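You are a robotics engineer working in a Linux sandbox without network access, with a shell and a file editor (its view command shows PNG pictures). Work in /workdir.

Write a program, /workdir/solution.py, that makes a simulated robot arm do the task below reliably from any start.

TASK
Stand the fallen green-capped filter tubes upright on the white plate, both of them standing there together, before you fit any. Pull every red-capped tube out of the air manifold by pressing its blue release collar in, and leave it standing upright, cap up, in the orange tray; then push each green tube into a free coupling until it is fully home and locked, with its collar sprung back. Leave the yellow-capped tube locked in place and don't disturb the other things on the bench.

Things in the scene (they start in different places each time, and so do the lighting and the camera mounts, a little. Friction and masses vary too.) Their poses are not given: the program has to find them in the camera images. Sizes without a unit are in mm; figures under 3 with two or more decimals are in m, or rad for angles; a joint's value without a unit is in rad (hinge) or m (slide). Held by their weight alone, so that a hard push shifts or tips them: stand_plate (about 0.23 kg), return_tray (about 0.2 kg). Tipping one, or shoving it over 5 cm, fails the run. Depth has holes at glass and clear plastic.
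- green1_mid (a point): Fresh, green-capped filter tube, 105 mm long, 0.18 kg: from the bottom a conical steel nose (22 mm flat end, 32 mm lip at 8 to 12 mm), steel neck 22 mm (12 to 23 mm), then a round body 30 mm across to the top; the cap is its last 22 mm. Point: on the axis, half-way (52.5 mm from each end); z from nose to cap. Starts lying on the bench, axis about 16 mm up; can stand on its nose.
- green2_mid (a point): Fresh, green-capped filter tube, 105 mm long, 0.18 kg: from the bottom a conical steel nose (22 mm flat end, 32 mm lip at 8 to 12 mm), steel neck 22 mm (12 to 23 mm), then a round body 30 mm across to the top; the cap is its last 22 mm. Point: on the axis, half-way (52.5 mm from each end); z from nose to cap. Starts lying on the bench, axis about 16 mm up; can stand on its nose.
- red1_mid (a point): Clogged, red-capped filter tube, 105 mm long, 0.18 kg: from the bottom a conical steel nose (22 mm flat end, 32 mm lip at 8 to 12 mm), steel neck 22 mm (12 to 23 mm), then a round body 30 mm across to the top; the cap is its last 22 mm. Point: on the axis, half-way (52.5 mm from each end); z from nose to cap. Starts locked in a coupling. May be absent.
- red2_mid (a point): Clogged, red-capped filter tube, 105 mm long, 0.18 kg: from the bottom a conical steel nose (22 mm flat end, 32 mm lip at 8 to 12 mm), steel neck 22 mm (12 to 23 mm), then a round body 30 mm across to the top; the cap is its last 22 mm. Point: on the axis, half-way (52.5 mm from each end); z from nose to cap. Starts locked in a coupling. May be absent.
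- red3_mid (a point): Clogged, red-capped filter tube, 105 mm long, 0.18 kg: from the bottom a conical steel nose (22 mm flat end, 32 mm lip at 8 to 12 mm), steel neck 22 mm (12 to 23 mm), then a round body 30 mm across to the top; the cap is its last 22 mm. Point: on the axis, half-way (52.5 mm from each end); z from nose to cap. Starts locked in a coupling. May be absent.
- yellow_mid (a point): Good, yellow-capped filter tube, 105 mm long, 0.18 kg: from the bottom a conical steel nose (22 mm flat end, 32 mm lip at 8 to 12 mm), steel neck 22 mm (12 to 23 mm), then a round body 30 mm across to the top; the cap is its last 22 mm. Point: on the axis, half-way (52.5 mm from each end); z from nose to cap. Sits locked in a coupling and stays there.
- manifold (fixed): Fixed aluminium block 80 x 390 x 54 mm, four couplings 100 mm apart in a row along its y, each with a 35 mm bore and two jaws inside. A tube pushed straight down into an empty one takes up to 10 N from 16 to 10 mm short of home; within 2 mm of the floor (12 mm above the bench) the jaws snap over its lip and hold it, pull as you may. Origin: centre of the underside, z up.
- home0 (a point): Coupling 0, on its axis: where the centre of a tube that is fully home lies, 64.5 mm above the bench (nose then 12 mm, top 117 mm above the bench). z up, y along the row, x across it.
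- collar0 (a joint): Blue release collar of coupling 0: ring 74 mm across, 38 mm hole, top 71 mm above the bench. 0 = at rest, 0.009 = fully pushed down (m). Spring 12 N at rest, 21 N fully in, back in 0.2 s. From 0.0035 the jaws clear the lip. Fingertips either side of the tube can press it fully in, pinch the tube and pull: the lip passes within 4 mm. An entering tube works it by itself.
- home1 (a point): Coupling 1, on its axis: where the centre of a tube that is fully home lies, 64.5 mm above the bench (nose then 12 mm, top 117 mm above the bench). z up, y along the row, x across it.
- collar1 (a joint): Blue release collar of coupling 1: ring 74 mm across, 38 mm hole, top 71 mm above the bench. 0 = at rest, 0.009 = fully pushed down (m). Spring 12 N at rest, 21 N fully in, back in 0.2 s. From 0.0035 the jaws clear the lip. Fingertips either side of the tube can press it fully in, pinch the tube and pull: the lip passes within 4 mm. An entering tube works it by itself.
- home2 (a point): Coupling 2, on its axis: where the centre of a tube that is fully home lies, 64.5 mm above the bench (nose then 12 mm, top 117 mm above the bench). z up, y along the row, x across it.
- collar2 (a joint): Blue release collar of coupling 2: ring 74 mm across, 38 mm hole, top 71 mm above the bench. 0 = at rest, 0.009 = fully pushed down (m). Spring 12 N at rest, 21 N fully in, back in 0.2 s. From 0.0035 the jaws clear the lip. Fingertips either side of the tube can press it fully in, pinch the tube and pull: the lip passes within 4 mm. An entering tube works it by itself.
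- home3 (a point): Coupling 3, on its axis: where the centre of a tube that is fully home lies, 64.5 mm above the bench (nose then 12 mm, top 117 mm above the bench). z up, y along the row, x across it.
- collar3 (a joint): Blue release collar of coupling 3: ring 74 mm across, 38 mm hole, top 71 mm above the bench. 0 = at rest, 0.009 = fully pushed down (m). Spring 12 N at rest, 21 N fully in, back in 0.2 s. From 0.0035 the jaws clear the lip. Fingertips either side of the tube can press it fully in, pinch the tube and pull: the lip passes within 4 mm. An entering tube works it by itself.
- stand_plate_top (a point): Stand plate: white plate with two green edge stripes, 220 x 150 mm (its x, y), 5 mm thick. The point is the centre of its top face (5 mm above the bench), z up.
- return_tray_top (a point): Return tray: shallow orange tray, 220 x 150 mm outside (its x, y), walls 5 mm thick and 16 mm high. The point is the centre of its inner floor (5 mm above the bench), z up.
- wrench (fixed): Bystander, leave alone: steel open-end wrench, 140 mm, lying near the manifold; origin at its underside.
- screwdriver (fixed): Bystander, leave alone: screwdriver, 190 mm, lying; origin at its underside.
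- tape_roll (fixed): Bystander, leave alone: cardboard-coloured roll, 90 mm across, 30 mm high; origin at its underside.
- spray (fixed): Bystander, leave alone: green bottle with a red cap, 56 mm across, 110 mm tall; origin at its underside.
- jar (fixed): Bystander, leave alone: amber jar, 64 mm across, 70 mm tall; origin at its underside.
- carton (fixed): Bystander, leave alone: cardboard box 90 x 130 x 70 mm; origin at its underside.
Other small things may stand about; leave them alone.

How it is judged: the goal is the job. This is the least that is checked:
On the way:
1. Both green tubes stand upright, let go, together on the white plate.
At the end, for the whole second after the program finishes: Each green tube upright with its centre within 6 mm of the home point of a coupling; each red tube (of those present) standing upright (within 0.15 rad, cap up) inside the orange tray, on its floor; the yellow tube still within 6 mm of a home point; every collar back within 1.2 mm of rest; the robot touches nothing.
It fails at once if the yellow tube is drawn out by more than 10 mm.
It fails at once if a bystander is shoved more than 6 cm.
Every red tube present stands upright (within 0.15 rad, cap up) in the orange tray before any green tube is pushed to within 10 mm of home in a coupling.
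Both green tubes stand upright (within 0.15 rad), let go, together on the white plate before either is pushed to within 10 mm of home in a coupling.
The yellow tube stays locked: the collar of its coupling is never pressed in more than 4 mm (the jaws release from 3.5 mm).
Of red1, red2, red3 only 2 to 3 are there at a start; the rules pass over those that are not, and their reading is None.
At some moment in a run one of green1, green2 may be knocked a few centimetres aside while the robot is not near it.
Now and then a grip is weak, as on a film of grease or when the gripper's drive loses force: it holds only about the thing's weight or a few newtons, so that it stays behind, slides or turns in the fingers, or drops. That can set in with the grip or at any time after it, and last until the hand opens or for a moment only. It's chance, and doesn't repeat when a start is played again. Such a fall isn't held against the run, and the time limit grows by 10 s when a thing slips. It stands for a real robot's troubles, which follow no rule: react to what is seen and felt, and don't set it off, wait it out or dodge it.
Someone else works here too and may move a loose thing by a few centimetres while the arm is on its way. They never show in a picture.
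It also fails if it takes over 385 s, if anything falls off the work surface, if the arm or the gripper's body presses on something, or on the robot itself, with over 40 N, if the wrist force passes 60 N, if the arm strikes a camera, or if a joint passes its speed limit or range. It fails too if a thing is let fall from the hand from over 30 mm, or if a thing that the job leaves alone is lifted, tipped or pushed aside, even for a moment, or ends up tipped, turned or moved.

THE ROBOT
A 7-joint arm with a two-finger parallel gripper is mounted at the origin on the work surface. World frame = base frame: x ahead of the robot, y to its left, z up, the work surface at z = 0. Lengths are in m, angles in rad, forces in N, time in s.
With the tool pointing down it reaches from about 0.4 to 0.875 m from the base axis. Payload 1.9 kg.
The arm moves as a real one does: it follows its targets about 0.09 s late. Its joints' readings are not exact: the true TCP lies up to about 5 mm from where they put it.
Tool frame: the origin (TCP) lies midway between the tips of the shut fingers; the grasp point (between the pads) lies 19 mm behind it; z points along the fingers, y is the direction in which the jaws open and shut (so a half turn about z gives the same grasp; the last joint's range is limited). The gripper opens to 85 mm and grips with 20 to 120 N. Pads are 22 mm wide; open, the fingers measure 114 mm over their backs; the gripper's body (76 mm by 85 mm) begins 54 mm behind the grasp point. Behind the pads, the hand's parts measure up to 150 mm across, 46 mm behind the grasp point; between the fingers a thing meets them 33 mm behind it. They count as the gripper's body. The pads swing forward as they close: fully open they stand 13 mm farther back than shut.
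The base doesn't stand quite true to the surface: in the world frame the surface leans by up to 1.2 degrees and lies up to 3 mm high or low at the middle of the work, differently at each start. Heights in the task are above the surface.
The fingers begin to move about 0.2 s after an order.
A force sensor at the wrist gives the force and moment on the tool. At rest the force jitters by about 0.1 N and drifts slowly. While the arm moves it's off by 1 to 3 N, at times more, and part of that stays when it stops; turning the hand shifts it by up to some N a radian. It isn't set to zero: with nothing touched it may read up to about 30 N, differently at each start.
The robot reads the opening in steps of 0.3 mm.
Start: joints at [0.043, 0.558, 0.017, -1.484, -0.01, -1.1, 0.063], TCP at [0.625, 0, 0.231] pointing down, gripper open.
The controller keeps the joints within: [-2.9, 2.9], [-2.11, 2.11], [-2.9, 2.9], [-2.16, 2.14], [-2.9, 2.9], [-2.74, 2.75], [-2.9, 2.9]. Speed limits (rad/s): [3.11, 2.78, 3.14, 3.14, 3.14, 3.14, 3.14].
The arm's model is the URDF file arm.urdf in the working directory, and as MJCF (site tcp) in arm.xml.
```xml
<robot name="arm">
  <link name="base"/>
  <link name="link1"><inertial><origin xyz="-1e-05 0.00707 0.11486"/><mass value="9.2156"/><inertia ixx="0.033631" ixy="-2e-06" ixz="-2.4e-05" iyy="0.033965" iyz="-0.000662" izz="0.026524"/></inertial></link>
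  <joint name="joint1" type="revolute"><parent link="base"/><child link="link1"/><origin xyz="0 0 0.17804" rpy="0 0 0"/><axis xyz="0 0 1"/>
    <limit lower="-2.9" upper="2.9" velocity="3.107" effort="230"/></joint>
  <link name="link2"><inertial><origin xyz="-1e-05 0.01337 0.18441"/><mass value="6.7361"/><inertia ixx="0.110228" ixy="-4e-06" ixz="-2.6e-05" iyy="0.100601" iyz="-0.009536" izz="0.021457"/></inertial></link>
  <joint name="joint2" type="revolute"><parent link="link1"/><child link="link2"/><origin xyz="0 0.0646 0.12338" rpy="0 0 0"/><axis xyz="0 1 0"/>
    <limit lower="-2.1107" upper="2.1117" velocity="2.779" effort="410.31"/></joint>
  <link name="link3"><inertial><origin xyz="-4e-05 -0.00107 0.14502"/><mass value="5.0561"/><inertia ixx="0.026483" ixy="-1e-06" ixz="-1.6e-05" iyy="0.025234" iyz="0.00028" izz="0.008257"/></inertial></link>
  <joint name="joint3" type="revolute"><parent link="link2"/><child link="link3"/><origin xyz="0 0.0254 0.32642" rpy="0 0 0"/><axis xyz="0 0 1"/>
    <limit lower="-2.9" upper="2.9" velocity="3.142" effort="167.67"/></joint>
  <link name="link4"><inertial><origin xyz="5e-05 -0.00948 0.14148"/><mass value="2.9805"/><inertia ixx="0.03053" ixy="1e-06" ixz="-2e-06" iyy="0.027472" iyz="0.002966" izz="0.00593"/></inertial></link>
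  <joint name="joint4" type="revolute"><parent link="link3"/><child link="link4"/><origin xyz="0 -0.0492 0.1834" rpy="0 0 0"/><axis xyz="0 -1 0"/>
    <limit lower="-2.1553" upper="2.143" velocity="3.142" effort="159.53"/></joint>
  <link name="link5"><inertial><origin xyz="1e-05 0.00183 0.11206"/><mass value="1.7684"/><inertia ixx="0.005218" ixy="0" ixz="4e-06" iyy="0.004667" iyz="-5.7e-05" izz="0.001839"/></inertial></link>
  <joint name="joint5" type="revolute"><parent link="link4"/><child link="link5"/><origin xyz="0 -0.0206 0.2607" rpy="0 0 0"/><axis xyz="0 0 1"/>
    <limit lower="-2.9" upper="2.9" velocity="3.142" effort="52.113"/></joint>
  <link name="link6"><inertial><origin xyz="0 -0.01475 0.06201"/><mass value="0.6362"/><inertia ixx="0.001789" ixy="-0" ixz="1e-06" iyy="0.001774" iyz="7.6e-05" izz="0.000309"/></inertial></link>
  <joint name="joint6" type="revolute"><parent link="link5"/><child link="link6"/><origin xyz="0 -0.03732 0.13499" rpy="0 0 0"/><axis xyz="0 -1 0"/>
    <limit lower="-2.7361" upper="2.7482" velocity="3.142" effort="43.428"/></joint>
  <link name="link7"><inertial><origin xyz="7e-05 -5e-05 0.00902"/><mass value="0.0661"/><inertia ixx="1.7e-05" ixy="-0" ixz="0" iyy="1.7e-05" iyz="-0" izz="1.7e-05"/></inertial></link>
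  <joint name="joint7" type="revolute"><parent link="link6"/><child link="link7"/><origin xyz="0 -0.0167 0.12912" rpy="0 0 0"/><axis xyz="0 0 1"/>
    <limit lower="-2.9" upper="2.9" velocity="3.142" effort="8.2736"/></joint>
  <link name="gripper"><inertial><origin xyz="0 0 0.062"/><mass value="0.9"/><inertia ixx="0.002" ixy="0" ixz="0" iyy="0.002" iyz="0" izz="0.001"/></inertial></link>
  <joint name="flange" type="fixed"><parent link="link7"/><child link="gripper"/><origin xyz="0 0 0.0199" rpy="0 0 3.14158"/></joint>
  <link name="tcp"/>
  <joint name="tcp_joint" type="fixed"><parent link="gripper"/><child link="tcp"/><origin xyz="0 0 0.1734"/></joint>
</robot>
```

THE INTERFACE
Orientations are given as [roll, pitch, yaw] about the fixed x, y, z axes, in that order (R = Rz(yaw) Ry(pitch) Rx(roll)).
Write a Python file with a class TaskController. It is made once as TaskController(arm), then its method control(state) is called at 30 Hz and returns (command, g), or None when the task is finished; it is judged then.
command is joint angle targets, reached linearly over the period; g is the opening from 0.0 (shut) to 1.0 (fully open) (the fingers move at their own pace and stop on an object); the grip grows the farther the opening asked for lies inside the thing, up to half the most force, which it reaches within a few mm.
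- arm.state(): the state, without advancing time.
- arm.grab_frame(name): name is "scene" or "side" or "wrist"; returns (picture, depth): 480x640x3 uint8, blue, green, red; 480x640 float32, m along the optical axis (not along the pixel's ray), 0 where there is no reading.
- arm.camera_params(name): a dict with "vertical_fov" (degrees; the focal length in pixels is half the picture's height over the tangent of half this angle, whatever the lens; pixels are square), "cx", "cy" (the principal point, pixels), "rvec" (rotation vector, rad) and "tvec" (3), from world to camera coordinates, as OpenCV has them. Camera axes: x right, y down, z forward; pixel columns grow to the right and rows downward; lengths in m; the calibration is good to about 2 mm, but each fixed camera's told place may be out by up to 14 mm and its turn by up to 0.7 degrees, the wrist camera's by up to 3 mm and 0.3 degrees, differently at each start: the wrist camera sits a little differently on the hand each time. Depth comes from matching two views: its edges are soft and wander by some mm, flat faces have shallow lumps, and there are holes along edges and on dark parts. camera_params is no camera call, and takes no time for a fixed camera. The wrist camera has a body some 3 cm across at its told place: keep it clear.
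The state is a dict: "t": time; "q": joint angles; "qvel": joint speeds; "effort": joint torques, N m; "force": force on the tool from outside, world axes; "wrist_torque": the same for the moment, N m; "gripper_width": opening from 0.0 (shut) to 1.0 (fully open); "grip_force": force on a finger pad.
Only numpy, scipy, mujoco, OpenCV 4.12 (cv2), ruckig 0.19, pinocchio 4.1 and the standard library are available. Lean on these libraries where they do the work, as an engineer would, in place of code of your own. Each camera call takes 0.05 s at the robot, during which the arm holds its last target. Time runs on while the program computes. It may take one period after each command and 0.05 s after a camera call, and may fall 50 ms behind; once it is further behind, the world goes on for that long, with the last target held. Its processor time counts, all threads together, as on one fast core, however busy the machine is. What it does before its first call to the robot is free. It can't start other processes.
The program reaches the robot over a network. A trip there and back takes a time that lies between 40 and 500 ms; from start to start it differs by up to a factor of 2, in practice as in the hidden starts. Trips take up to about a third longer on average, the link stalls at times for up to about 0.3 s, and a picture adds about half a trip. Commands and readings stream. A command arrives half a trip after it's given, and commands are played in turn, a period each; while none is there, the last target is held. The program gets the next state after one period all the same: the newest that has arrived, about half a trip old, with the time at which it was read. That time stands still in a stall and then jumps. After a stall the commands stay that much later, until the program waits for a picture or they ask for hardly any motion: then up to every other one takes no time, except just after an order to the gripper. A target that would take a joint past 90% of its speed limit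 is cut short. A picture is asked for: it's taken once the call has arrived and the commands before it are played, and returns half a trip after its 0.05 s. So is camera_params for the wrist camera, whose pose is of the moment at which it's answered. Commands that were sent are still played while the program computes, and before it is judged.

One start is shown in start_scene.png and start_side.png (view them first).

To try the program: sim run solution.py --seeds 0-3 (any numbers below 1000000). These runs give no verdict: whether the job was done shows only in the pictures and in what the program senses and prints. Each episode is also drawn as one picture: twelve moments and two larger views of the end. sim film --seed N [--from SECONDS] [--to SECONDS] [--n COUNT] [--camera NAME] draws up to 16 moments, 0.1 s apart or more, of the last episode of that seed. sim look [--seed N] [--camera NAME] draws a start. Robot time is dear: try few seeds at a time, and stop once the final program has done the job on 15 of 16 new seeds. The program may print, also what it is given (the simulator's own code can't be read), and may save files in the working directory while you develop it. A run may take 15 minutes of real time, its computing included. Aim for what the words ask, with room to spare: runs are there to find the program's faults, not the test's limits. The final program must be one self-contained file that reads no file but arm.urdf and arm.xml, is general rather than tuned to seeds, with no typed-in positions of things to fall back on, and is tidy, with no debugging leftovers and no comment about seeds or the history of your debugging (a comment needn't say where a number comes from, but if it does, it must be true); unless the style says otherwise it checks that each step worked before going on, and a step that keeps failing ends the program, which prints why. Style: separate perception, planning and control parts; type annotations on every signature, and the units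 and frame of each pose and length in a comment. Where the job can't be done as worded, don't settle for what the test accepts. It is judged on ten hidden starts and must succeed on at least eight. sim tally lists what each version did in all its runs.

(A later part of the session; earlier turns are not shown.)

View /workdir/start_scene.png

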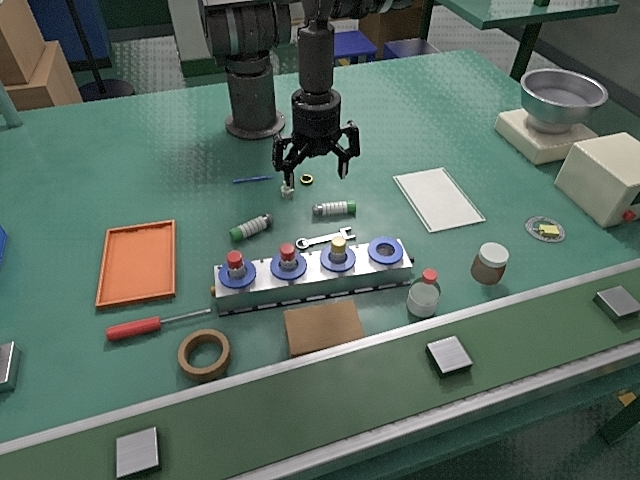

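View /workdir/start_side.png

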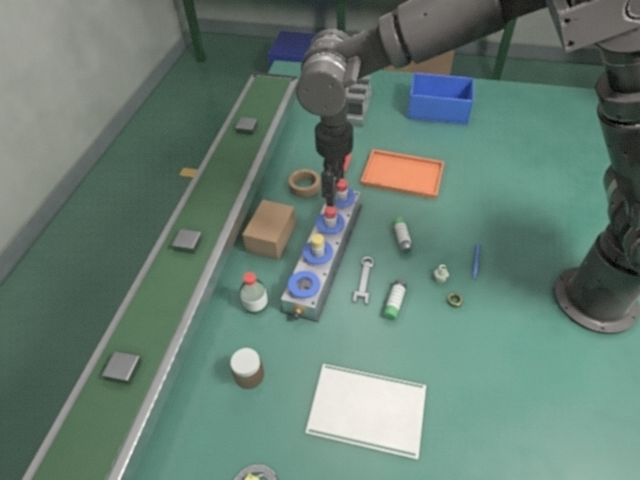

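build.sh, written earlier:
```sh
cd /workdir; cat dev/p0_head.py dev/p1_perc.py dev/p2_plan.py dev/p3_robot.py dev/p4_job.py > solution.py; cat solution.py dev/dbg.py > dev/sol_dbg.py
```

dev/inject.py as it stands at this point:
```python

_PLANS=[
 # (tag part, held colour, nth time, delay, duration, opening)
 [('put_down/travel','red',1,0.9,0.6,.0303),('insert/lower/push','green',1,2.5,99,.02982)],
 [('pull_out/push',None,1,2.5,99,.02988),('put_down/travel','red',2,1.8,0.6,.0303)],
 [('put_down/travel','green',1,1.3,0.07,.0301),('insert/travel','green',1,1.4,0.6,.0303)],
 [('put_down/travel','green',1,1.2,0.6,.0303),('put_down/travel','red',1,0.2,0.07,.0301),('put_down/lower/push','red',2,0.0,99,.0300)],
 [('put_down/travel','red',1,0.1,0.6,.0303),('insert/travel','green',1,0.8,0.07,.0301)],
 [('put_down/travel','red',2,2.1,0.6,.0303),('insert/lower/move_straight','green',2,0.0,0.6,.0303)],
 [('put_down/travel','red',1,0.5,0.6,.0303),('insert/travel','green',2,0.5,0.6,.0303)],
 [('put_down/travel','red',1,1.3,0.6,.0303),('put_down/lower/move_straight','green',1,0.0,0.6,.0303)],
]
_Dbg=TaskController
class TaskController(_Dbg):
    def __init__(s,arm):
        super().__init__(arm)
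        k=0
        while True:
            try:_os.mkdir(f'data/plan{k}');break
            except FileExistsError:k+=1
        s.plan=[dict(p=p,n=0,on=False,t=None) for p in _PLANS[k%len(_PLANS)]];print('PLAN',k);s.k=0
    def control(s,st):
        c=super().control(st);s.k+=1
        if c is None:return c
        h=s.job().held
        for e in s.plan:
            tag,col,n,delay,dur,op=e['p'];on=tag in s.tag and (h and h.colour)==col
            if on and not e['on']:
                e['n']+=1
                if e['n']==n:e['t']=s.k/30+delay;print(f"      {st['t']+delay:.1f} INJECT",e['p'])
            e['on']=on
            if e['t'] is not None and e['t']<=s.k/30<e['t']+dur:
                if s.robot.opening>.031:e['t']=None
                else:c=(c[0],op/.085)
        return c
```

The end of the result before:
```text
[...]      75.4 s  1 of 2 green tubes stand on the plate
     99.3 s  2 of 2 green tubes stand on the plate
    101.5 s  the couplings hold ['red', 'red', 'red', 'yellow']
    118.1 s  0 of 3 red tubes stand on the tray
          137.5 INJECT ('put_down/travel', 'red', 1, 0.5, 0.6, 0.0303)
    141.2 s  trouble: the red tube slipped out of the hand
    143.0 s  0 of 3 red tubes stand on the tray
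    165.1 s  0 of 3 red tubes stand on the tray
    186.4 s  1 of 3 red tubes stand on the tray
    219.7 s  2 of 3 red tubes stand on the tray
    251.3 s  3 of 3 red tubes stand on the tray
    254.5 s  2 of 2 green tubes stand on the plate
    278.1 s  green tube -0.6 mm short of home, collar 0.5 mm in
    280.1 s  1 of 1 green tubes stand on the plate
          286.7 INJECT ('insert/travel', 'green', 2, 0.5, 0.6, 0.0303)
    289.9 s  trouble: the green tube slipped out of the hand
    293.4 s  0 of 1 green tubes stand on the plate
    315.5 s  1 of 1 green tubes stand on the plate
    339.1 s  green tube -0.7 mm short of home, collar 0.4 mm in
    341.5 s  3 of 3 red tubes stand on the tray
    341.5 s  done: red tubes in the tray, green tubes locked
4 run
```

```bash
cd /workdir; python3 -c "
from dev.tools import *
I=[]
for k,a,b in(('28819',154,213),('28825',107,132),('28816',29,72),('28820',143,165)):
    d=glob.glob('data/r*_'+k)[0];sheet(d,a,b,'t.png',cols=7,s=.4);I.append(cv2.imread('t.png'))
cv2.imwrite('m2.png',np.vstack(I));show(glob.glob('data/r*_28819')[0],181,186)
"
```

View /workdir/m2.png

View /workdir/m.png

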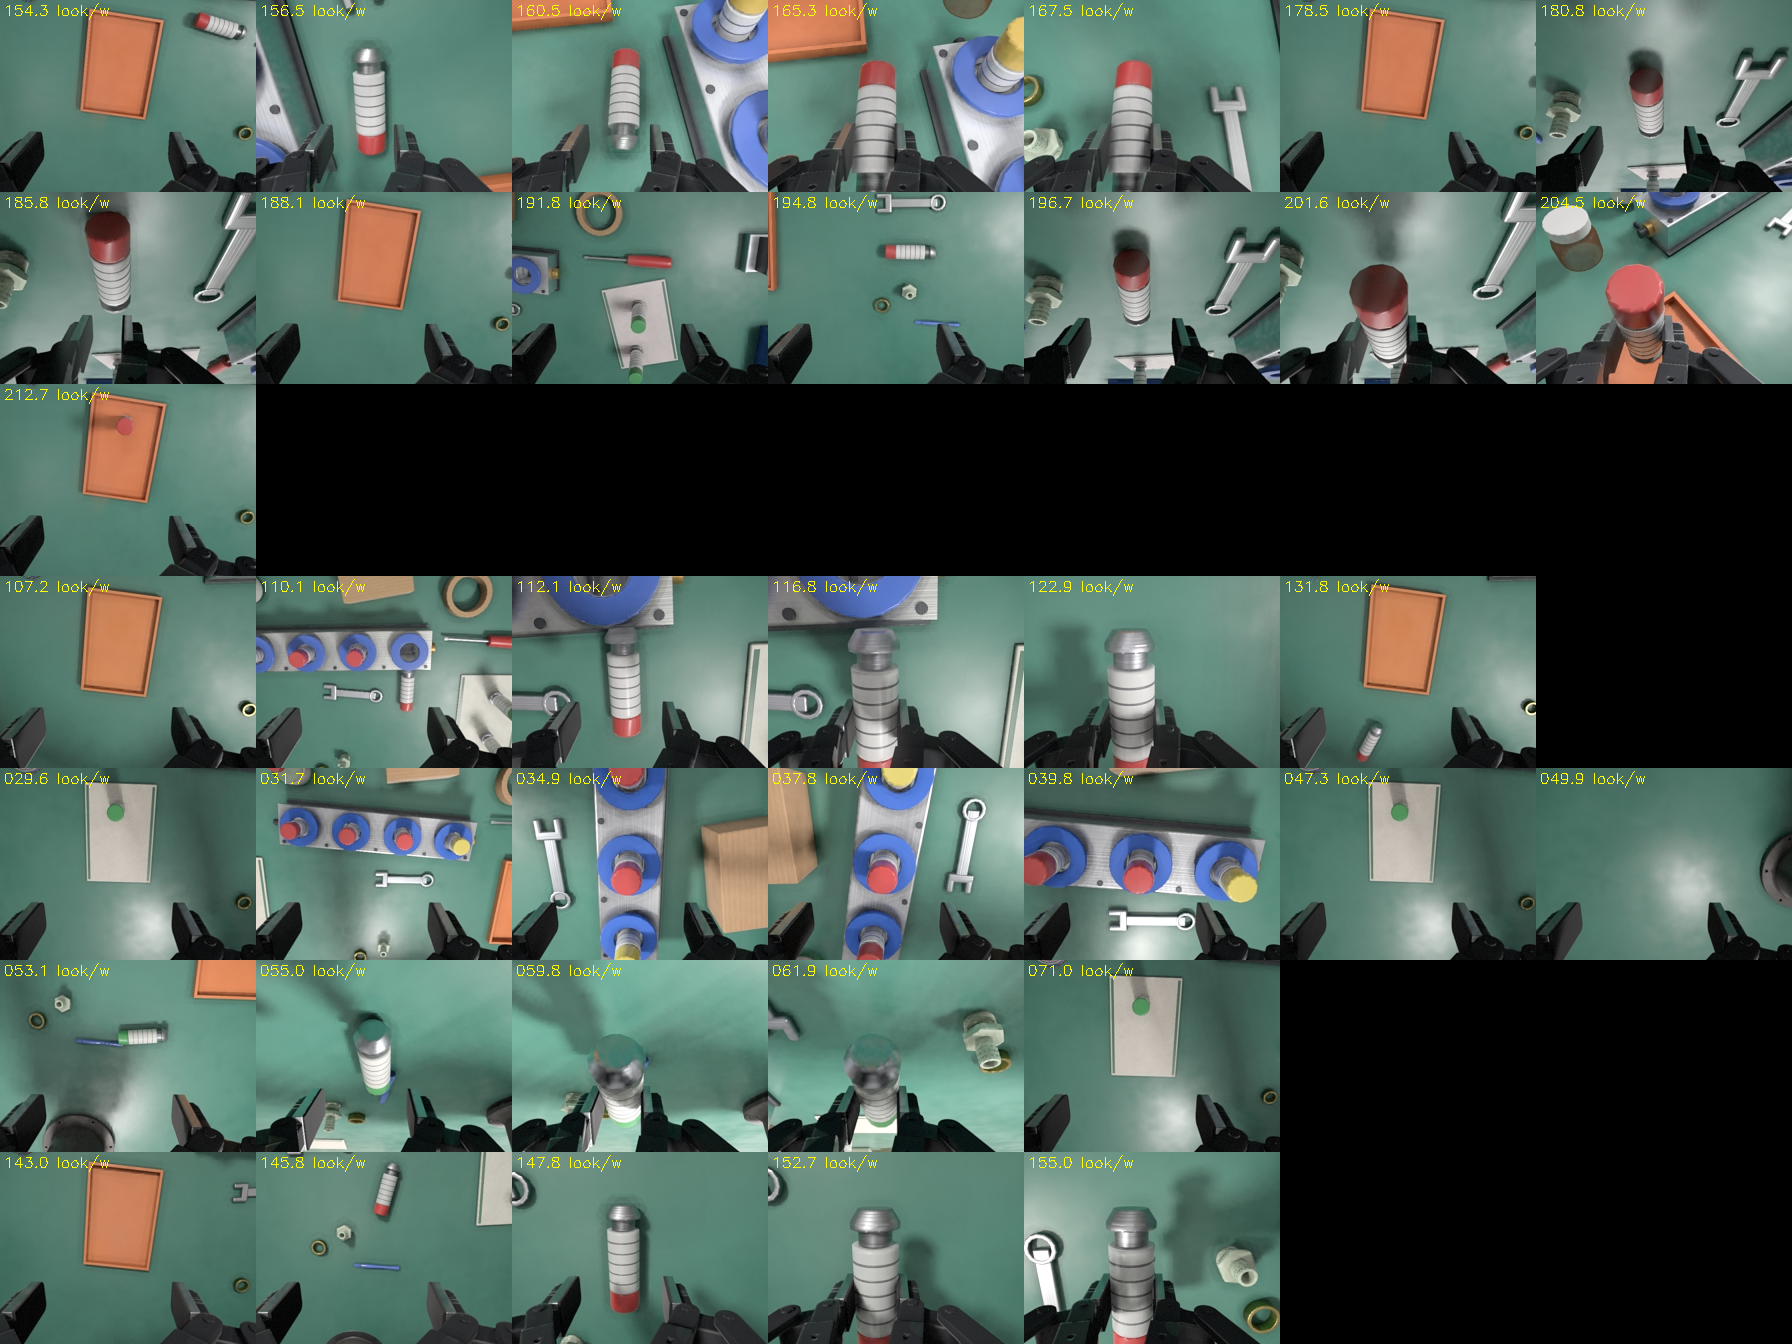

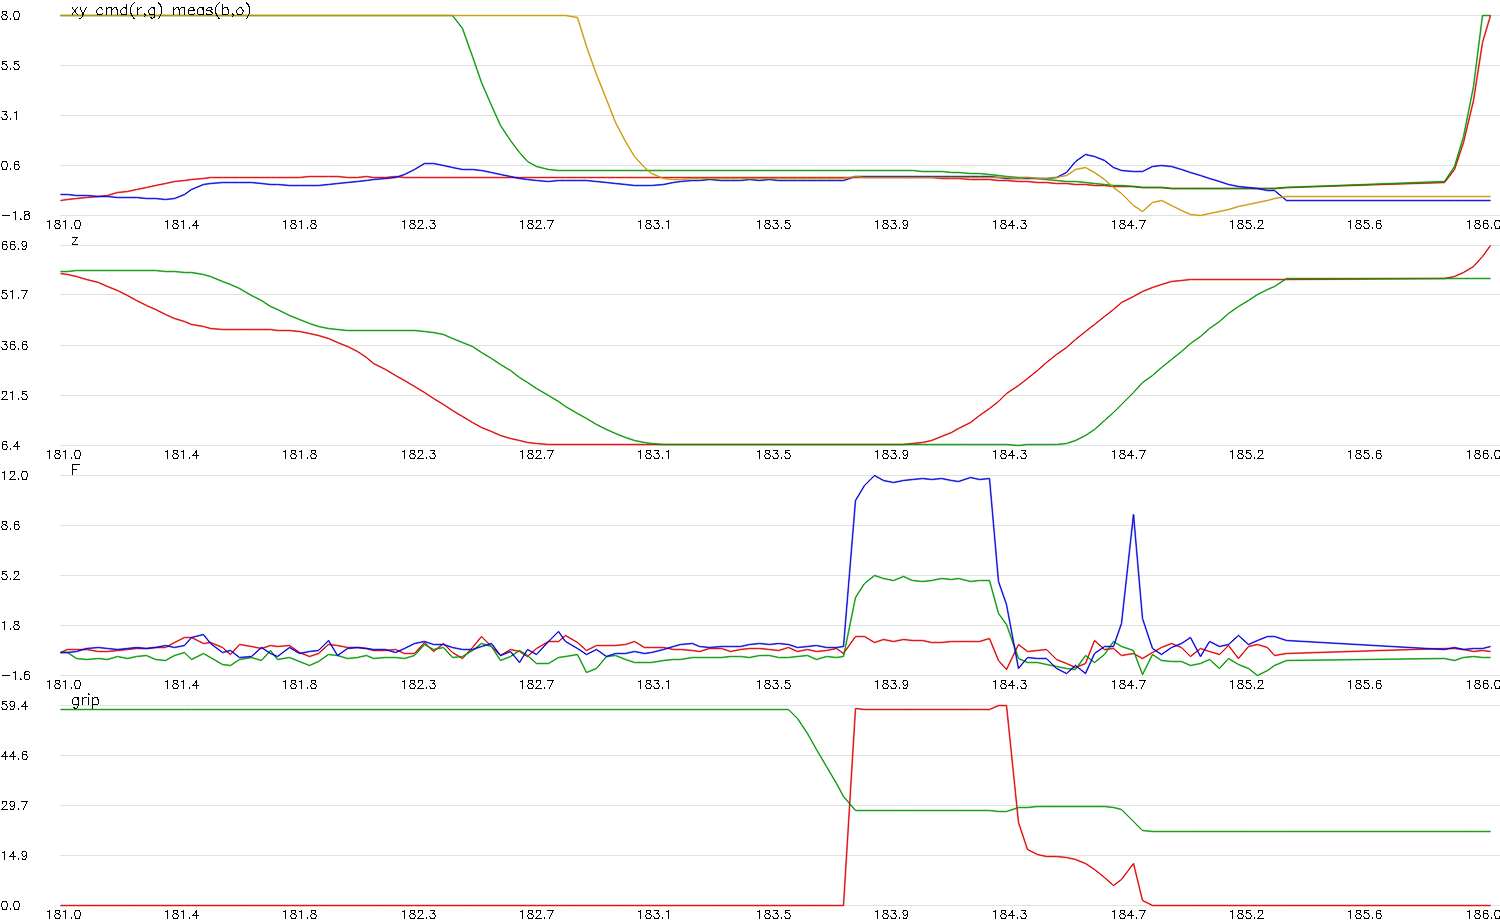

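```bash
cd /workdir; python3 - <<'E'
import re
s=open('dev/inject.py').read()
a=s.index('_PLANS=[');b=s.index('_Dbg=')
s=s[:a]+'''_PLANS=[
 [('pull_out/push',0,1,0.9,0.3,.0303),('insert/lower/push','green',1,4.0,99,.02982),('pull_out/push',0,3,3.0,99,.0303)],
 [('pull_out/push',0,1,0.3,0.7,.0303),('pull_out/push',0,3,4.5,0.08,.0302),('insert/lower/push','green',1,0.5,99,.0300)],
]
'''+s[b:]
s=s.replace('(h and h.colour)==col','(h.colour if h else 0)==col')
open('dev/inject.py','w').write(s)
E
rm -rf data/plan* data/r2259*; cat dev/sol_dbg.py dev/inject.py > dev/sol_inj.py; sim run dev/sol_inj.py --seeds 22-23
```

```text
seed 22: ran (212.86 s, 3.79 s of it while the program computed)
  peaks (forces smoothed over 0.04 s; joint_speed as a share of its limit): {'wrist_N': 28.44, 'joint_speed': 0.53}
  printed:
    DIR data/r226852312_13721
    PLAN 0
      4.2 s  0 of 2 green tubes stand on the plate
          24.5 contact at 0.6 grip 15
     28.5 s  1 of 2 green tubes stand on the plate
          45.0 contact at 0.5 grip 15
     49.4 s  2 of 2 green tubes stand on the plate
     51.7 s  the couplings hold ['red', 'red', 'red', 'yellow']
     67.0 s  0 of 3 red tubes stand on the tray
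          93.1 contact at 0.0 grip 23
     96.8 s  1 of 3 red tubes stand on the tray
          122.6 contact at -2.0 grip 23
    126.3 s  2 of 3 red tubes stand on the tray
          152.2 contact at -3.5 grip 23
    155.8 s  3 of 3 red tubes stand on the tray
    159.0 s  2 of 2 green tubes stand on the plate
          180.0 contact at 57.1 grip 22
    182.9 s  green tube 0.2 mm short of home, collar -0.0 mm in
    185.2 s  1 of 1 green tubes stand on the plate
          206.1 contact at 55.4 grip 23
    209.1 s  green tube 0.1 mm short of home, collar -0.2 mm in
    211.3 s  3 of 3 red tubes stand on the tray
    211.3 s  done: red tubes in the tray, green tubes locked
    delay 0.4778033333333334 mount [ 0.0757  0.0132 -0.144 ]
seed 23: ran (234.5 s, 4.38 s of it while the program computed)
  peaks (forces smoothed over 0.04 s; joint_speed as a share of its limit): {'wrist_N': 27.24, 'joint_speed': 0.53}; upsets: ['green1 was moved 27 mm at 8.6 s', 'green2 knocked at 31.8 s']
  printed:
    DIR data/r226852310_13720
    PLAN 1
      4.3 s  0 of 2 green tubes stand on the plate
          25.9 contact at 0.0 grip 13
     30.2 s  1 of 2 green tubes stand on the plate
     33.4 s  trouble: the green tube is no longer where it was
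     36.2 s  the couplings hold ['red', 'yellow', 'red', 'red']
     53.2 s  1 of 2 green tubes stand on the plate
          75.7 contact at 2.4 grip 12
     79.8 s  2 of 2 green tubes stand on the plate
     83.0 s  0 of 3 red tubes stand on the tray
          109.5 contact at -2.2 grip 23
    113.2 s  1 of 3 red tubes stand on the tray
          141.3 contact at -0.7 grip 23
    145.1 s  2 of 3 red tubes stand on the tray
          174.2 contact at 0.2 grip 23
    177.9 s  3 of 3 red tubes stand on the tray
    181.2 s  2 of 2 green tubes stand on the plate
          201.8 contact at 56.1 grip 22
    204.8 s  green tube 0.1 mm short of home, collar -0.0 mm in
    206.9 s  1 of 1 green tubes stand on the plate
          227.4 contact at 54.4 grip 23
    230.4 s  green tube -0.1 mm short of home, collar 0.2 mm in
    233.0 s  3 of 3 red tubes stand on the tray
    233.0 s  done: red tubes in the tray, green tubes locked
    delay 0.49696999999999897 mount [ 0.0749  0.0136 -0.1406]
seed 22 drawn, picture: /workdir/pics/film_27_22.png
seed 23 drawn, picture: /workdir/pics/film_27_23.png
2 run
```

```bash
cd /workdir && cat dev/inject.py && cat dev/dbg.py && cat dev/build.sh && sim tally | tail -30
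```

```bash
cd /workdir && sed -n 1,560p solution.py
```

```text

_PLANS=[
 [('pull_out/push',0,1,0.9,0.3,.0303),('insert/lower/push','green',1,4.0,99,.02982),('pull_out/push',0,3,3.0,99,.0303)],
 [('pull_out/push',0,1,0.3,0.7,.0303),('pull_out/push',0,3,4.5,0.08,.0302),('insert/lower/push','green',1,0.5,99,.0300)],
]
_Dbg=TaskController
class TaskController(_Dbg):
    def __init__(s,arm):
        super().__init__(arm)
        k=0
        while True:
            try:_os.mkdir(f'data/plan{k}');break
            except FileExistsError:k+=1
        s.plan=[dict(p=p,n=0,on=False,t=None) for p in _PLANS[k%len(_PLANS)]];print('PLAN',k);s.k=0
    def control(s,st):
        c=super().control(st);s.k+=1
        if c is None:return c
        h=s.job().held
        for e in s.plan:
            tag,col,n,delay,dur,op=e['p'];on=tag in s.tag and (h.colour if h else 0)==col
            if on and not e['on']:
                e['n']+=1
                if e['n']==n:e['t']=s.k/30+delay;print(f"      {st['t']+delay:.1f} INJECT",e['p'])
            e['on']=on
            if e['t'] is not None and e['t']<=s.k/30<e['t']+dur:
                if s.robot.opening>.031:e['t']=None
                else:c=(c[0],op/.085)
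        return c

import pickle as _pk, time as _tm, os as _os, sys as _sys
_Base=TaskController
class TaskController(_Base):
    def __init__(s,arm):
        s.dir=f'data/r{int(_tm.time()*1000)%10**9}_{_os.getpid()}';_os.makedirs(s.dir);print('DIR',s.dir)
        s.buf=[];s.n=0;s.f=open(s.dir+'/log.pkl','wb');outer=s
        class A:
            def state(_):return arm.state()
            def camera_params(_,n):return arm.camera_params(n)
            def grab_frame(_,n):
                outer.raw=arm.grab_frame(n);return outer.raw
        super().__init__(A())
        wv=s.robot.wrist_view
        def w(b):
            v=yield from wv(b);j=s.job()
            _pk.dump(dict(im=s.raw[0],d=s.raw[1],lens=s.robot.lens,cam=v.camera,tool=v.tool,bench=(b.up,b.offset),t=s.robot.state['t'],tag=s.tag,held=None if j.held is None else vars(j.held)),open(f"{s.dir}/v{s.robot.state['t']:05.1f}.pkl",'wb'));return v
        s.robot.wrist_view=w;s.tag=''
    def job(s):return s.steps.gi_frame.f_locals['self']
    def control(s,st):
        c=super().control(st);g=s.steps;names=[]
        while g is not None and g.gi_frame is not None:names.append(g.gi_code.co_name);g=g.gi_yieldfrom
        s.tag='/'.join(names[1:-1]);r=s.robot
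        s.buf.append(dict(st,cmd=r.pose[:3,3],meas=r.sensed_pose[:3,3],qc=r.joints,op=r.opening,tag=s.tag))
        if len(s.buf)>=10 or c is None:_pk.dump(s.buf,s.f);s.f.flush();s.buf=[]
        if c is None:print('delay',r.delay,'mount',r.mount[:3,3].round(4))
        return c
_lower=Robot.push
def _push(self,start,direction,legs,limit,zero,reversing=False):
    r=yield from _lower(self,start,direction,legs,limit,zero,reversing)
    if len(legs)>1 and direction[2]<0:print(f"      {self.state['t']:.1f} contact at",None if r is None else round(r*1e3,1),'grip',round(self.state['grip_force']))
    return r
Robot.push=_push
cd /workdir; cat dev/p0_head.py dev/p1_perc.py dev/p2_plan.py dev/p3_robot.py dev/p4_job.py > solution.py; cat solution.py dev/dbg.py > dev/sol_dbg.py
version 1, dev/probe.py: 1 runs, on seeds 1; peak wrist force 1 N, highest fall 0 mm, largest shift of a thing to be left alone 0 mm
version 2, dev/e1.py: 1 runs, on seeds 1; peak wrist force 57 N, highest fall 0 mm, largest shift of a thing to be left alone 0 mm
version 3, dev/sol_dbg.py: 1 runs, on seeds 2; peak wrist force 50 N, highest fall 7 mm, largest shift of a thing to be left alone 0 mm
version 4, dev/sol_dbg.py: 2 runs, on seeds 2-3; peak wrist force 37 N, highest fall 34 mm, largest shift of a thing to be left alone 0 mm
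version 5, dev/sol_dbg.py: 4 runs, on seeds 4-7; peak wrist force 29 N, highest fall 13 mm, largest shift of a thing to be left alone 0 mm
version 6, dev/sol_wait.py: 8 runs, on seeds 1-2,8-13; peak wrist force 24 N, highest fall 0 mm, largest shift of a thing to be left alone 29 mm
version 7, dev/sol_inj.py: 4 runs, on seeds 14-17; peak wrist force 31 N, highest fall 51 mm, largest shift of a thing to be left alone 0 mm
version 8, dev/sol_inj.py: 4 runs, on seeds 18-21; peak wrist force 32 N, highest fall 75 mm, largest shift of a thing to be left alone 3 mm
version 9, dev/sol_inj.py: 2 runs, on seeds 22-23; peak wrist force 28 N, highest fall 0 mm, largest shift of a thing to be left alone 1 mm
The program as it stands hasn't run.
```

```text
"""Swap the filter tubes of an air manifold with a 7-joint arm and a parallel gripper.

The green tubes are stood on the plate, the red ones go into the tray, then the green ones are fitted.
Three parts: PERCEPTION turns pictures into poses, PLANNING turns poses into joint paths, and
CONTROL plays the paths, feels for contact and checks every step.

Units are m, rad, N and s. A pose is a 4 x 4 matrix. Frames:
  world  the robot's base: x ahead, y left, z up; a "height" is measured from the bench instead
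  tool   origin at the TCP, z along the fingers, y along the jaws, x towards the wrist camera
"""
from __future__ import annotations

import functools
import itertools
from collections.abc import Callable, Generator, Iterable, Iterator
from dataclasses import dataclass
from typing import Any, TypeVar

import cv2
import numpy as np
import pinocchio as pin
import ruckig
from scipy.interpolate import BSpline
from scipy.optimize import least_squares
from scipy.spatial.transform import Rotation

Array = np.ndarray
Command = tuple[Array, float]  # joint targets (rad) and opening (0 shut to 1 open)
Result = TypeVar("Result")
Steps = Generator[Command, None, Result]  # an action: one command a period, then its result

PERIOD = 1 / 30  # s

# Sizes of the things, m.
TUBE_LENGTH = 0.105
TUBE_RADIUS = 0.015
LIP_RADIUS = 0.016
CAP_LENGTH = 0.022
BODY_LENGTH = 0.082  # the round body, cap included
COLLAR_RADIUS = 0.037
COLLAR_THICKNESS = 0.008
COLLAR_TRAVEL = 0.009
COUPLING_PITCH = 0.100
STAND_SIZE = np.array([0.220, 0.150])  # plate and tray alike

# Heights above the bench, m.
COLLAR_HEIGHT = 0.071
HOME_TOP_HEIGHT = 0.117  # top of a tube that is fully home
STAND_HEIGHT = 0.005  # top of the plate, floor of the tray

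FULL_OPENING = 0.085  # m


class StepFailed(Exception):
    """A step did not work; the job may try it again."""


class NoRoute(StepFailed):
    """The arm cannot get to a pose."""


class JobFailed(Exception):
    """The job cannot go on."""


def unit(vector: Array) -> Array:
    """The vector scaled to length 1."""
    return vector / np.linalg.norm(vector)


def across(vector: Array, axis: Array) -> Array:
    """The part of a vector (or of each row) square to a unit axis."""
    return vector - np.multiply.outer(vector @ axis, axis)


def make_pose(origin: Array, z_axis: Array, x_hint: Array) -> Array:
    """The pose at origin (m) with this z axis and its x axis as near to x_hint as can be."""
    z_axis = unit(z_axis)
    x_axis = unit(across(x_hint, z_axis))
    pose = np.eye(4)
    pose[:3] = np.column_stack([x_axis, np.cross(z_axis, x_axis), z_axis, origin])
    return pose


def shifted(pose: Array, offset: Array) -> Array:
    """The pose moved by an offset (m, in the frame that the pose is given in)."""
    moved = pose.copy()
    moved[:3, 3] += offset
    return moved


def transform(pose: Array, points: Array) -> Array:
    """Points (m) taken from the pose's own frame to the frame that the pose is given in."""
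    return points @ pose[:3, :3].T + pose[:3, 3]


def poses_agree(first: Array, second: Array, distance: float, angle: float) -> bool:
    """Whether two poses in one frame are within a distance (m) and an angle (rad)."""
    turn = pin.log3(first[:3, :3].T @ second[:3, :3])
    return bool(np.linalg.norm(first[:3, 3] - second[:3, 3]) < distance and np.linalg.norm(turn) < angle)


def heading(angle: float) -> Array:
    """The level unit vector at an angle (rad) from world x."""
    return np.array([np.cos(angle), np.sin(angle), 0.0])


# ======================================================================================
# PERCEPTION
# ======================================================================================

# Centre and half-width of the hue (OpenCV's 0 to 180), and the least saturation.
COLOURS = {
    "red": (167, 18, 60),
    "orange": (11, 7, 60),
    "yellow": (27, 8, 55),
    "green": (63, 11, 55),
    "bench": (82, 18, 35),
    "blue": (113, 12, 40),
}


@dataclass(frozen=True)
class Bench:
    """The plane of the bench, world frame."""

    up: Array  # unit normal
    offset: float  # m, along the normal

    def height(self, points: Array) -> Array:
        """Height (m) of world points (m) above the bench."""
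        return points @ self.up - self.offset

    def at_height(self, point: Array, height: float) -> Array:
        """The world point (m) straight above or below a world point, at this height (m)."""
        return point + (height - self.height(point)) * self.up


@dataclass(frozen=True)
class Tube:
    """A filter tube, in the world frame or, while it is held, in the tool frame."""

    colour: str
    centre: Array  # m
    axis: Array  # unit vector from nose to cap

    @property
    def top(self) -> Array:
        """Centre of the cap's end face, m."""
        return self.centre + self.axis * TUBE_LENGTH / 2

    @property
    def nose(self) -> Array:
        """Centre of the nose's end face, m."""
        return self.centre - self.axis * TUBE_LENGTH / 2

    @property
    def upright(self) -> bool:
        """Whether it stands cap up (world frame only)."""
        return bool(self.axis[2] > np.cos(0.15))

    def seen_from(self, pose: Array) -> Tube:
        """The same tube in the frame of a pose."""
        return self.carried_by(np.linalg.inv(pose))

    def carried_by(self, pose: Array) -> Tube:
        """This tube, given in the frame of a pose, in the frame that the pose is given in."""
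        return Tube(self.colour, transform(pose, self.centre), pose[:3, :3] @ self.axis)


@dataclass(frozen=True)
class Stand:
    """The plate or the tray, world frame."""

    centre: Array  # m, on the face that tubes stand on
    along: Array  # unit vector along its long side
    sideways: Array  # unit vector along its short side

    def margin(self, point: Array) -> float:
        """How far (m) a world point (m) lies inside the outline; negative outside."""
        offset = point - self.centre
        return float(np.min(STAND_SIZE / 2 - np.abs([offset @ self.along, offset @ self.sideways])))


@dataclass
class Coupling:
    """One coupling of the manifold."""

    collar: Array  # m, world: centre of the collar's top face
    holds: str | None = None  # colour of the tube that is in it


class View:
    """One colour and depth picture, as world points with heights above the bench."""

    def __init__(self, picture: Array, depth: Array, lens: dict[str, Any], camera: Array,
                 bench: Bench, tool: Array | None = None) -> None:
        """camera, tool: world poses (tool for the wrist camera only); bench: a first guess."""
        self.picture, self.camera, self.tool = picture, camera, tool
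        self.hsv = cv2.cvtColor(cv2.GaussianBlur(picture, (3, 3), 0), cv2.COLOR_BGR2HSV)
        self.focal = depth.shape[0] / 2 / np.tan(np.radians(lens["vertical_fov"]) / 2)  # pixels
        self.principal = np.array([lens["cx"], lens["cy"]])  # pixels
        self.depth = cv2.medianBlur(depth, 3)  # m
        self.valid = self.depth > 0
        steps = cv2.morphologyEx(self.depth, cv2.MORPH_GRADIENT, np.ones((3, 3), np.uint8))
        self.smooth = self.valid & (steps < 0.025 * self.depth)  # not smeared across an edge
        pixels = np.indices(depth.shape, np.float32)[::-1].transpose(1, 2, 0)
        self.points = self.rays(pixels) * self.depth[..., None] + camera[:3, 3]  # m, world
        self.bench = self._fit_bench(bench)
        self.heights = self.bench.height(self.points)  # m

    def rays(self, pixels: Array) -> Array:
        """World directions through pixels (column, row), 1 m long along the optical axis."""
        return (pixels - self.principal) / self.focal @ self.camera[:3, :2].T + self.camera[:3, 2]

    def project(self, points: Array) -> Array:
        """The pixels (column, row) at which world points (m) appear."""
        local = transform(np.linalg.inv(self.camera), points)
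        return local[..., :2] / local[..., 2:] * self.focal + self.principal

    def meet_level(self, pixels: Array, height: float) -> Array:
        """World points (m) where the rays through pixels reach a height (m)."""
        rays, eye = self.rays(pixels), self.camera[:3, 3]
        return eye + rays * ((height - self.bench.height(eye)) / (rays @ self.bench.up))[..., None]

    def correction(self, mount: Array) -> Array:
        """The pose that corrects this wrist view's world points for a new mount (tool frame)."""
        return self.tool @ mount @ np.linalg.inv(self.camera)

    def mask(self, colour: str, pale: bool = False) -> Array:
        """The pixels of one of COLOURS, or the white ones; pale: also where glare washes it out."""
        hue, saturation, value = cv2.split(self.hsv)
        if colour == "white":
            return (saturation < 50) & (value > 95)
        centre, width, least = COLOURS[colour]
        off_hue = np.abs((hue.astype(np.int16) - centre + 90) % 180 - 90)
        return (off_hue <= width) & (saturation >= (28 if pale else least)) & (value > 40)

    def area(self, mask: Array) -> float:
        """The area (m^2) that the pixels with a depth reading cover, square to the camera."""
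        return float(np.sum(self.depth[mask] ** 2) / self.focal**2)

    def _fit_bench(self, guess: Bench) -> Bench:
        """Fit a plane to the bench-coloured points near the guess."""
        in_range = self.depth < (np.inf if self.tool is None else 0.55)  # m
        points = self.points[::4, ::4][(self.valid & in_range & self.mask("bench"))[::4, ::4]]
        points = points[np.linalg.norm(points[:, :2], axis=1) < 1.0]
        bench = guess
        for band in (0.03, 0.012, 0.005, 0.0025, 0.002):  # m
            near = points[np.abs(bench.height(points)) < band]
            if len(near) < 300:
                break
            middle = near.mean(axis=0)
            spread, axes = np.linalg.eigh(np.cov(near.T))
            up = axes[:, 0] * np.sign(axes[2, 0]) if spread[1] > 0.02**2 else guess.up
            bench = Bench(up, float(middle @ up))
        return bench


def blobs(mask: Array, least_pixels: int) -> Iterator[Array]:
    """The connected parts of a mask that have at least so many pixels."""
    count, labels, stats, _ = cv2.connectedComponentsWithStats(mask.astype(np.uint8))
    for label in range(1, count):
        if stats[label, cv2.CC_STAT_AREA] >= least_pixels:
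            yield labels == label


def morph(mask: Array, operation: int, size: int) -> Array:
    """An OpenCV morphological operation on a mask, with a square of size pixels."""
    return cv2.morphologyEx(mask.astype(np.uint8), operation, np.ones((size, size), np.uint8)) > 0


def find_stand(view: View, colour: str) -> Stand | None:
    """The white plate or the orange tray, if the whole of it is in the picture."""
    highest = 0.022 if colour == "orange" else 0.011  # m; the tray has walls
    mask = view.mask(colour) & view.valid & (view.heights > 0.002) & (view.heights < highest)
    for blob in blobs(morph(morph(mask, cv2.MORPH_CLOSE, 3), cv2.MORPH_OPEN, 5), 1500):
        points = view.points[blob & mask]
        corners = cv2.boxPoints(cv2.minAreaRect(points[:, :2].astype(np.float32)))
        sides = sorted((corners[1] - corners[0], corners[2] - corners[1]), key=np.linalg.norm)
        size = np.linalg.norm(sides[::-1], axis=1)
        if np.all(np.abs(size - STAND_SIZE) < (0.018, 0.030)):
            centre = view.bench.at_height(np.append(corners.mean(axis=0), 0.0), STAND_HEIGHT)
            along = unit(across(np.append(sides[1], 0.0), view.bench.up))
            along *= np.sign(along @ centre)
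            return Stand(centre, along, np.cross(view.bench.up, along))
    return None


def stand_is_missing(view: View, colour: str, spot: Array) -> bool:
    """Whether something other than the flat face of the stand shows round a world point (m)."""
    near = view.smooth & (np.linalg.norm(view.points - spot, axis=2) < 0.026)
    face = view.mask(colour) & (np.abs(view.heights - STAND_HEIGHT) < 0.004)
    return bool(np.sum(near & ~face) > 100 + 0.15 * near.sum())


def collar_mask(view: View) -> Array:
    """The blue pixels at about the height of the collars."""
    return view.mask("blue") & view.valid & (np.abs(view.heights - COLLAR_HEIGHT) < 0.012)


def find_collars_roughly(view: View) -> list[Array] | None:
    """World points (m) of all four collars in the order of their row, if all are seen."""
    middles = []
    for blob in blobs(morph(collar_mask(view), cv2.MORPH_CLOSE, 3), 120):
        points = view.points[blob & view.valid][:, :2].astype(np.float32)
        middle, radius = cv2.minEnclosingCircle(points)
        if 0.025 < radius < 0.055:
            middles.append(view.bench.at_height(np.append(middle, 0.0), COLLAR_HEIGHT))
    middles.sort(key=lambda middle: middle[1])
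    if len(middles) != 4:
        return None
    gaps = np.linalg.norm(np.diff(middles, axis=0), axis=1)
    return middles if np.all(np.abs(gaps - COUPLING_PITCH) < 0.025) else None


def measure_collar(view: View, guess: Array) -> Array | None:
    """Centre of the top face (m, world) of the collar near a guess, from its outline."""
    near = np.linalg.norm(view.points - guess, axis=2) < 0.055
    face = morph(collar_mask(view) & near, cv2.MORPH_ERODE, 5)
    if face.sum() < 400:
        return None
    height = float(np.median(view.heights[face]))
    blueness = view.picture[..., 0].astype(np.float32) - view.picture[..., 1]
    blue = cv2.GaussianBlur(blueness, (3, 3), 0) > np.median(blueness[face]) / 2
    blue[[0, -1]] = blue[:, [0, -1]] = True
    edge = (blue & ~morph(blue, cv2.MORPH_ERODE, 3))[2:-2, 2:-2]
    pixels = np.argwhere(edge)[:, ::-1] + 2.0
    upper = view.meet_level(pixels, height)[:, :2]
    lower = view.meet_level(pixels, height - COLLAR_THICKNESS)[:, :2]

    def misfit(circle: Array, keep: Array) -> Array:
        """The outline is the upper rim on the far side and the lower rim on the near side."""
        radii = [np.linalg.norm(rim[keep] - circle[:2], axis=1) for rim in (upper, lower)]
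        return np.minimum(*radii) - circle[2]

    everything = np.ones(len(pixels), bool)
    start = min(([*(guess[:2] + step), COLLAR_RADIUS]
                 for step in itertools.product(np.arange(-0.024, 0.025, 0.003), repeat=2)),
                key=lambda circle: -np.sum(np.abs(misfit(np.array(circle), everything)) < 0.002))
    circle = np.array(start)
    for band in (0.004, 0.002, 0.001):  # m
        keep = np.abs(misfit(circle, everything)) < band
        if keep.sum() < 80:
            return None
        circle = least_squares(misfit, circle, args=(keep,), loss="soft_l1", f_scale=0.0005).x
    bearings = np.arctan2(*(upper[keep] - circle[:2]).T)
    sectors_seen = np.count_nonzero(np.histogram(bearings, 12, (-np.pi, np.pi))[0] > 3)
    if sectors_seen < 7 or abs(circle[2] - COLLAR_RADIUS) > 0.002:
        return None
    return view.bench.at_height(np.append(circle[:2], guess[2]), height)


def find_couplings(view: View) -> list[Coupling] | None:
    """The four couplings and their tubes, if the picture shows every one of them clearly."""
    couplings = []
    for guess in find_collars_roughly(view) or []:
        collar = measure_collar(view, guess)
        if collar is None:
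            return None
        top = view.bench.at_height(collar, HOME_TOP_HEIGHT)
        if np.any(np.abs(view.project(top) / view.depth.shape[::-1] - 0.5) > 0.48):
            return None
        cap = view.valid & (np.linalg.norm(view.points - top, axis=2) < 0.012)
        holds = None
        if view.area(cap) > 0.0001:  # m^2
            counts = {colour: np.sum(cap & view.mask(colour, pale=True)) for colour in ("red", "yellow")}
            holds = max(counts, key=counts.get)
            if counts[holds] < 0.3 * cap.sum():
                return None
        couplings.append(Coupling(collar, holds))
    colours = [coupling.holds for coupling in couplings]
    return couplings if colours.count("yellow") == 1 and "red" in colours else None


def cap_outline_centre(view: View, tube: Tube) -> Array:
    """The pixel at the middle of the outline that this tube's cap would have."""
    turn = np.linspace(0, 2 * np.pi, 32, endpoint=False)
    rims = [np.column_stack([TUBE_RADIUS * np.cos(turn), TUBE_RADIUS * np.sin(turn), 0 * turn - z])
            for z in (0.0, CAP_LENGTH)]
    frame = make_pose(tube.top, tube.axis, np.eye(3)[np.argmin(np.abs(tube.axis))])
    pixels = view.project(transform(frame, np.vstack(rims)))
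    moments = cv2.moments(cv2.convexHull(pixels.astype(np.float32)))
    return np.array([moments["m10"], moments["m01"]]) / moments["m00"]


def fit_standing_tube(view: View, colour: str, cap: Array) -> Tube | None:
    """The upright tube whose cap is this blob, if the blob has a level, round end face."""
    core = morph(cap, cv2.MORPH_ERODE, 5) & view.valid
    if core.sum() < 40:
        return None
    height = float(np.percentile(view.heights[core], 70))
    face = core & (np.abs(view.heights - height) < 0.0015)
    if height < TUBE_LENGTH - 0.004 or view.area(face) < 0.4 * np.pi * TUBE_RADIUS**2:
        return None
    height = float(np.median(view.heights[face]))
    seen = np.argwhere(cap).mean(axis=0)[::-1]
    pixel = seen.copy()
    for _ in range(4):
        top = view.meet_level(pixel, height)
        tube = Tube(colour, top - view.bench.up * TUBE_LENGTH / 2, view.bench.up)
        pixel += seen - cap_outline_centre(view, tube)
    return tube


def fit_cylinder(points: Array, tube: Tube) -> tuple[Tube, Array]:
    """Move a tube sideways and turn it to fit points (m) on its body; also marks those that fit."""
    frame = make_pose(tube.centre, tube.axis, np.eye(3)[np.argmin(np.abs(tube.axis))])
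    local = transform(np.linalg.inv(frame), points)

    def misfit(line: Array, keep: Array) -> Array:
        """Distance (m) from the surface; line is a sideways shift (m) and a slope."""
        offsets = local[keep] - np.append(line[:2], 0.0)
        return np.linalg.norm(across(offsets, unit(np.append(line[2:], 1.0))), axis=1) - TUBE_RADIUS

    line = np.zeros(4)
    on_body = np.abs(local[:, 2] - (TUBE_LENGTH - BODY_LENGTH) / 2) < BODY_LENGTH / 2 - 0.004
    keep = on_body.copy()
    for band in (0.005, 0.003, 0.002):  # m
        keep[on_body] = np.abs(misfit(line, on_body)) < band
        if keep.sum() < 20:
            break
        line = least_squares(misfit, line, args=(keep,), loss="soft_l1", f_scale=0.001,
                             x_scale=(1, 1, 30, 30)).x
    fitted = Tube(tube.colour, np.append(line[:2], 0.0), unit(np.append(line[2:], 1.0)))
    return fitted.carried_by(frame), keep


def fit_fallen_tube(view: View, colour: str, cap: Array) -> Tube | None:
    """The lying or leaning tube whose cap is this blob, if a white body of its size adjoins it."""
    pixel = np.argwhere(cap).mean(axis=0)[::-1]
    ray = view.rays(pixel)
    middle = view.camera[:3, 3] + ray * (np.median(view.depth[cap & view.valid]) + 0.012)
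    near = view.valid & (view.heights > 0.012) & (np.linalg.norm(view.points - middle, axis=2) < 0.08)
    body = near & view.mask("white")
    if body.sum() < 100:
        return None
    stride = max(1, body.sum() // 800)
    points = view.points[body][::stride]
    axes = np.array([heading(yaw) * np.cos(pitch) + (0, 0, np.sin(pitch))
                     for pitch in np.radians(np.arange(-48, 81, 8))
                     for yaw in np.radians(np.arange(0, 360, 6))])
    down = (middle - points) @ axes.T
    radii = np.sqrt(np.maximum(np.sum((points - middle) ** 2, axis=1)[:, None] - down**2, 0))
    votes = np.exp(-(((radii - TUBE_RADIUS) / 0.003) ** 2)) * (down > 0.012) * (down < 0.07)
    axis = axes[np.argmax(votes.sum(axis=0))]
    tube = Tube(colour, middle - axis * (TUBE_LENGTH - CAP_LENGTH) / 2, axis)
    tube, keep = fit_cylinder(np.vstack([points, view.points[cap & view.valid][::stride]]), tube)
    keep = keep[:len(points)]
    if view.area(body) * keep.mean() < 0.0006 or np.ptp(points[keep] @ tube.axis) < 0.035:
        return None
    for _ in range(2):
        now = cap_outline_centre(view, tube)
        ahead = Tube(colour, tube.centre + 0.001 * tube.axis, tube.axis)
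        rate = (cap_outline_centre(view, ahead) - now) / 0.001  # pixels a metre
        tube = Tube(colour, tube.centre + tube.axis * ((pixel - now) @ rate) / (rate @ rate), tube.axis)
    return tube


def find_tubes(view: View, colour: str) -> list[Tube]:
    """The tubes with a cap of this colour in a wrist picture, world frame."""
    raised = morph(view.valid & (view.heights > 0.011), cv2.MORPH_DILATE, 5) | ~view.valid
    tubes = []
    coloured = (view.mask(colour) & raised) | (view.mask(colour, pale=True) & (view.heights > 0.1) & view.valid)
    for cap in blobs(morph(coloured, cv2.MORPH_OPEN, 3), 120):
        read = cap & view.valid
        if read.sum() < 60 or cap[[0, -1]].any() or cap[:, [0, -1]].any():
            continue
        if 0.0003 < view.area(read) * cap.sum() / read.sum() < 0.0014:  # m^2
            tube = fit_standing_tube(view, colour, cap) or fit_fallen_tube(view, colour, cap)
            if tube is not None:
                tubes.append(tube)
    return tubes


def find_tube_again(view: View, known: Tube) -> Tube | None:
    """A known tube (world frame) in a closer picture: by its cap, or else by its body if unmoved."""
    tube = min(find_tubes(view, known.colour), default=None,
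               key=lambda seen: np.linalg.norm(seen.centre - known.centre))
    if tube is not None and np.linalg.norm(tube.centre - known.centre) < 0.07:
        return tube
    offsets = view.points[view.smooth & (view.heights > 0.012)] - known.centre
    near = offsets[(np.linalg.norm(across(offsets, known.axis), axis=1) < TUBE_RADIUS + 0.008)
                   & (np.abs(offsets @ known.axis) < BODY_LENGTH - TUBE_LENGTH / 2)]
    if known.upright or len(near) < 1000:
        return None
    points = near[::len(near) // 1000] + known.centre
    tube, keep = fit_cylinder(points, known)
    return tube if keep.mean() > 0.6 and np.ptp(points[keep] @ tube.axis) > 0.045 else None


def spot_fallen_caps(view: View, colour: str) -> list[Array]:
    """World points (m) where a fixed camera seems to show the cap of a fallen tube."""
    low = view.valid & (view.heights > 0.008) & (view.heights < 0.095)
    white = view.points[low & view.mask("white")]
    spots = []
    for cap in blobs(low & view.mask(colour), 25):
        middle = np.median(view.points[cap], axis=0)
        has_body = np.sum(np.linalg.norm(white - middle, axis=1) < 0.05) > cap.sum() / 2
        if has_body and 0.00015 < view.area(cap) < 0.0014 and np.linalg.norm(middle[:2]) < 0.9:
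            spots.append(middle)
    return spots


def stands_in(tube: Tube, collar: Array) -> bool:
    """Whether a tube (world frame) stands in the collar at a world point (m)."""
    return tube.upright and bool(np.linalg.norm((tube.top - collar)[:2]) < 0.02)


def tube_in_coupling(view: View, colour: str, collar: Array) -> Tube | None:
    """The tube of this colour (world frame) that stands in the collar at a world point (m)."""
    return next((tube for tube in find_tubes(view, colour) if stands_in(tube, collar)), None)


def points_between_fingers(view: View) -> Array:
    """Evenly spaced points (m, tool frame) on whatever is in the hand."""
    local = transform(np.linalg.inv(view.tool), view.points[view.smooth & (view.heights > 0.012)])
    local = local[(np.abs(local[:, 1]) < 0.011) & (local[:, 2] > -0.055)
                  & (np.linalg.norm(local - (0, 0, -0.015), axis=1) < 0.07)]
    return local[np.unique(np.round(local / 0.0015), axis=0, return_index=True)[1]]


def find_held_tube(view: View, expected: Tube) -> Tube | None:
    """The tube between the fingers, tool frame, however it has slid or turned from expected.

    This goes by depth alone, because the glossy body takes on the colours around it.
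    """
    points = points_between_fingers(view)
    if len(points) < 100:
        return None

    # The pads keep the axis in the tool's x-z plane: vote on its direction and offset there.
    eye = transform(np.linalg.inv(view.tool), view.camera[:3, 3])
    bulge = np.sqrt(TUBE_RADIUS**2 - points[:, 1] ** 2)
    best_votes, tube = 0, expected
    for angle in np.radians(np.arange(0, 180, 2)):
        axis = np.array([np.sin(angle), 0.0, np.cos(angle)])
        facing = unit(across(eye * (1, 0, 1), axis))
        votes, edges = np.histogram(points @ facing - bulge, np.arange(-0.045, 0.045, 0.001))
        votes = np.convolve(votes, [1, 2, 1], "same")
        if votes.max() > best_votes:
            best_votes = votes.max()
            centre = axis * (expected.centre @ axis) + facing * (edges[votes.argmax()] + 0.0005)
            tube = Tube(expected.colour, centre, axis * np.sign(axis @ expected.axis))
    tube, keep = fit_cylinder(points, tube)
    if keep.sum() < 0.25 * len(points):
        return None

    # Follow the side that faces the camera, away from the palm, to where the outline ends.
    onward = tube.axis * np.sign(tube.axis @ (0.5, 0.0, 1.0))
    facing = unit(across(eye - tube.centre, onward))
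    stations = np.arange(np.median((points[keep] - tube.centre) @ onward), 0.12, 0.0003)
    side = tube.centre + TUBE_RADIUS * facing + np.outer(stations, onward)
    columns, rows = view.project(transform(view.tool, side)).round().astype(int).T
    pixels = rows.clip(0, view.depth.shape[0] - 1), columns.clip(0, view.depth.shape[1] - 1)
    misses = np.linalg.norm(view.points[pixels] - transform(view.tool, side), axis=1)
    beyond = view.valid[pixels] & (misses > 0.028)
    if not beyond.any():
        return None
    on_tube = np.flatnonzero(view.valid[pixels][:beyond.argmax()])
```

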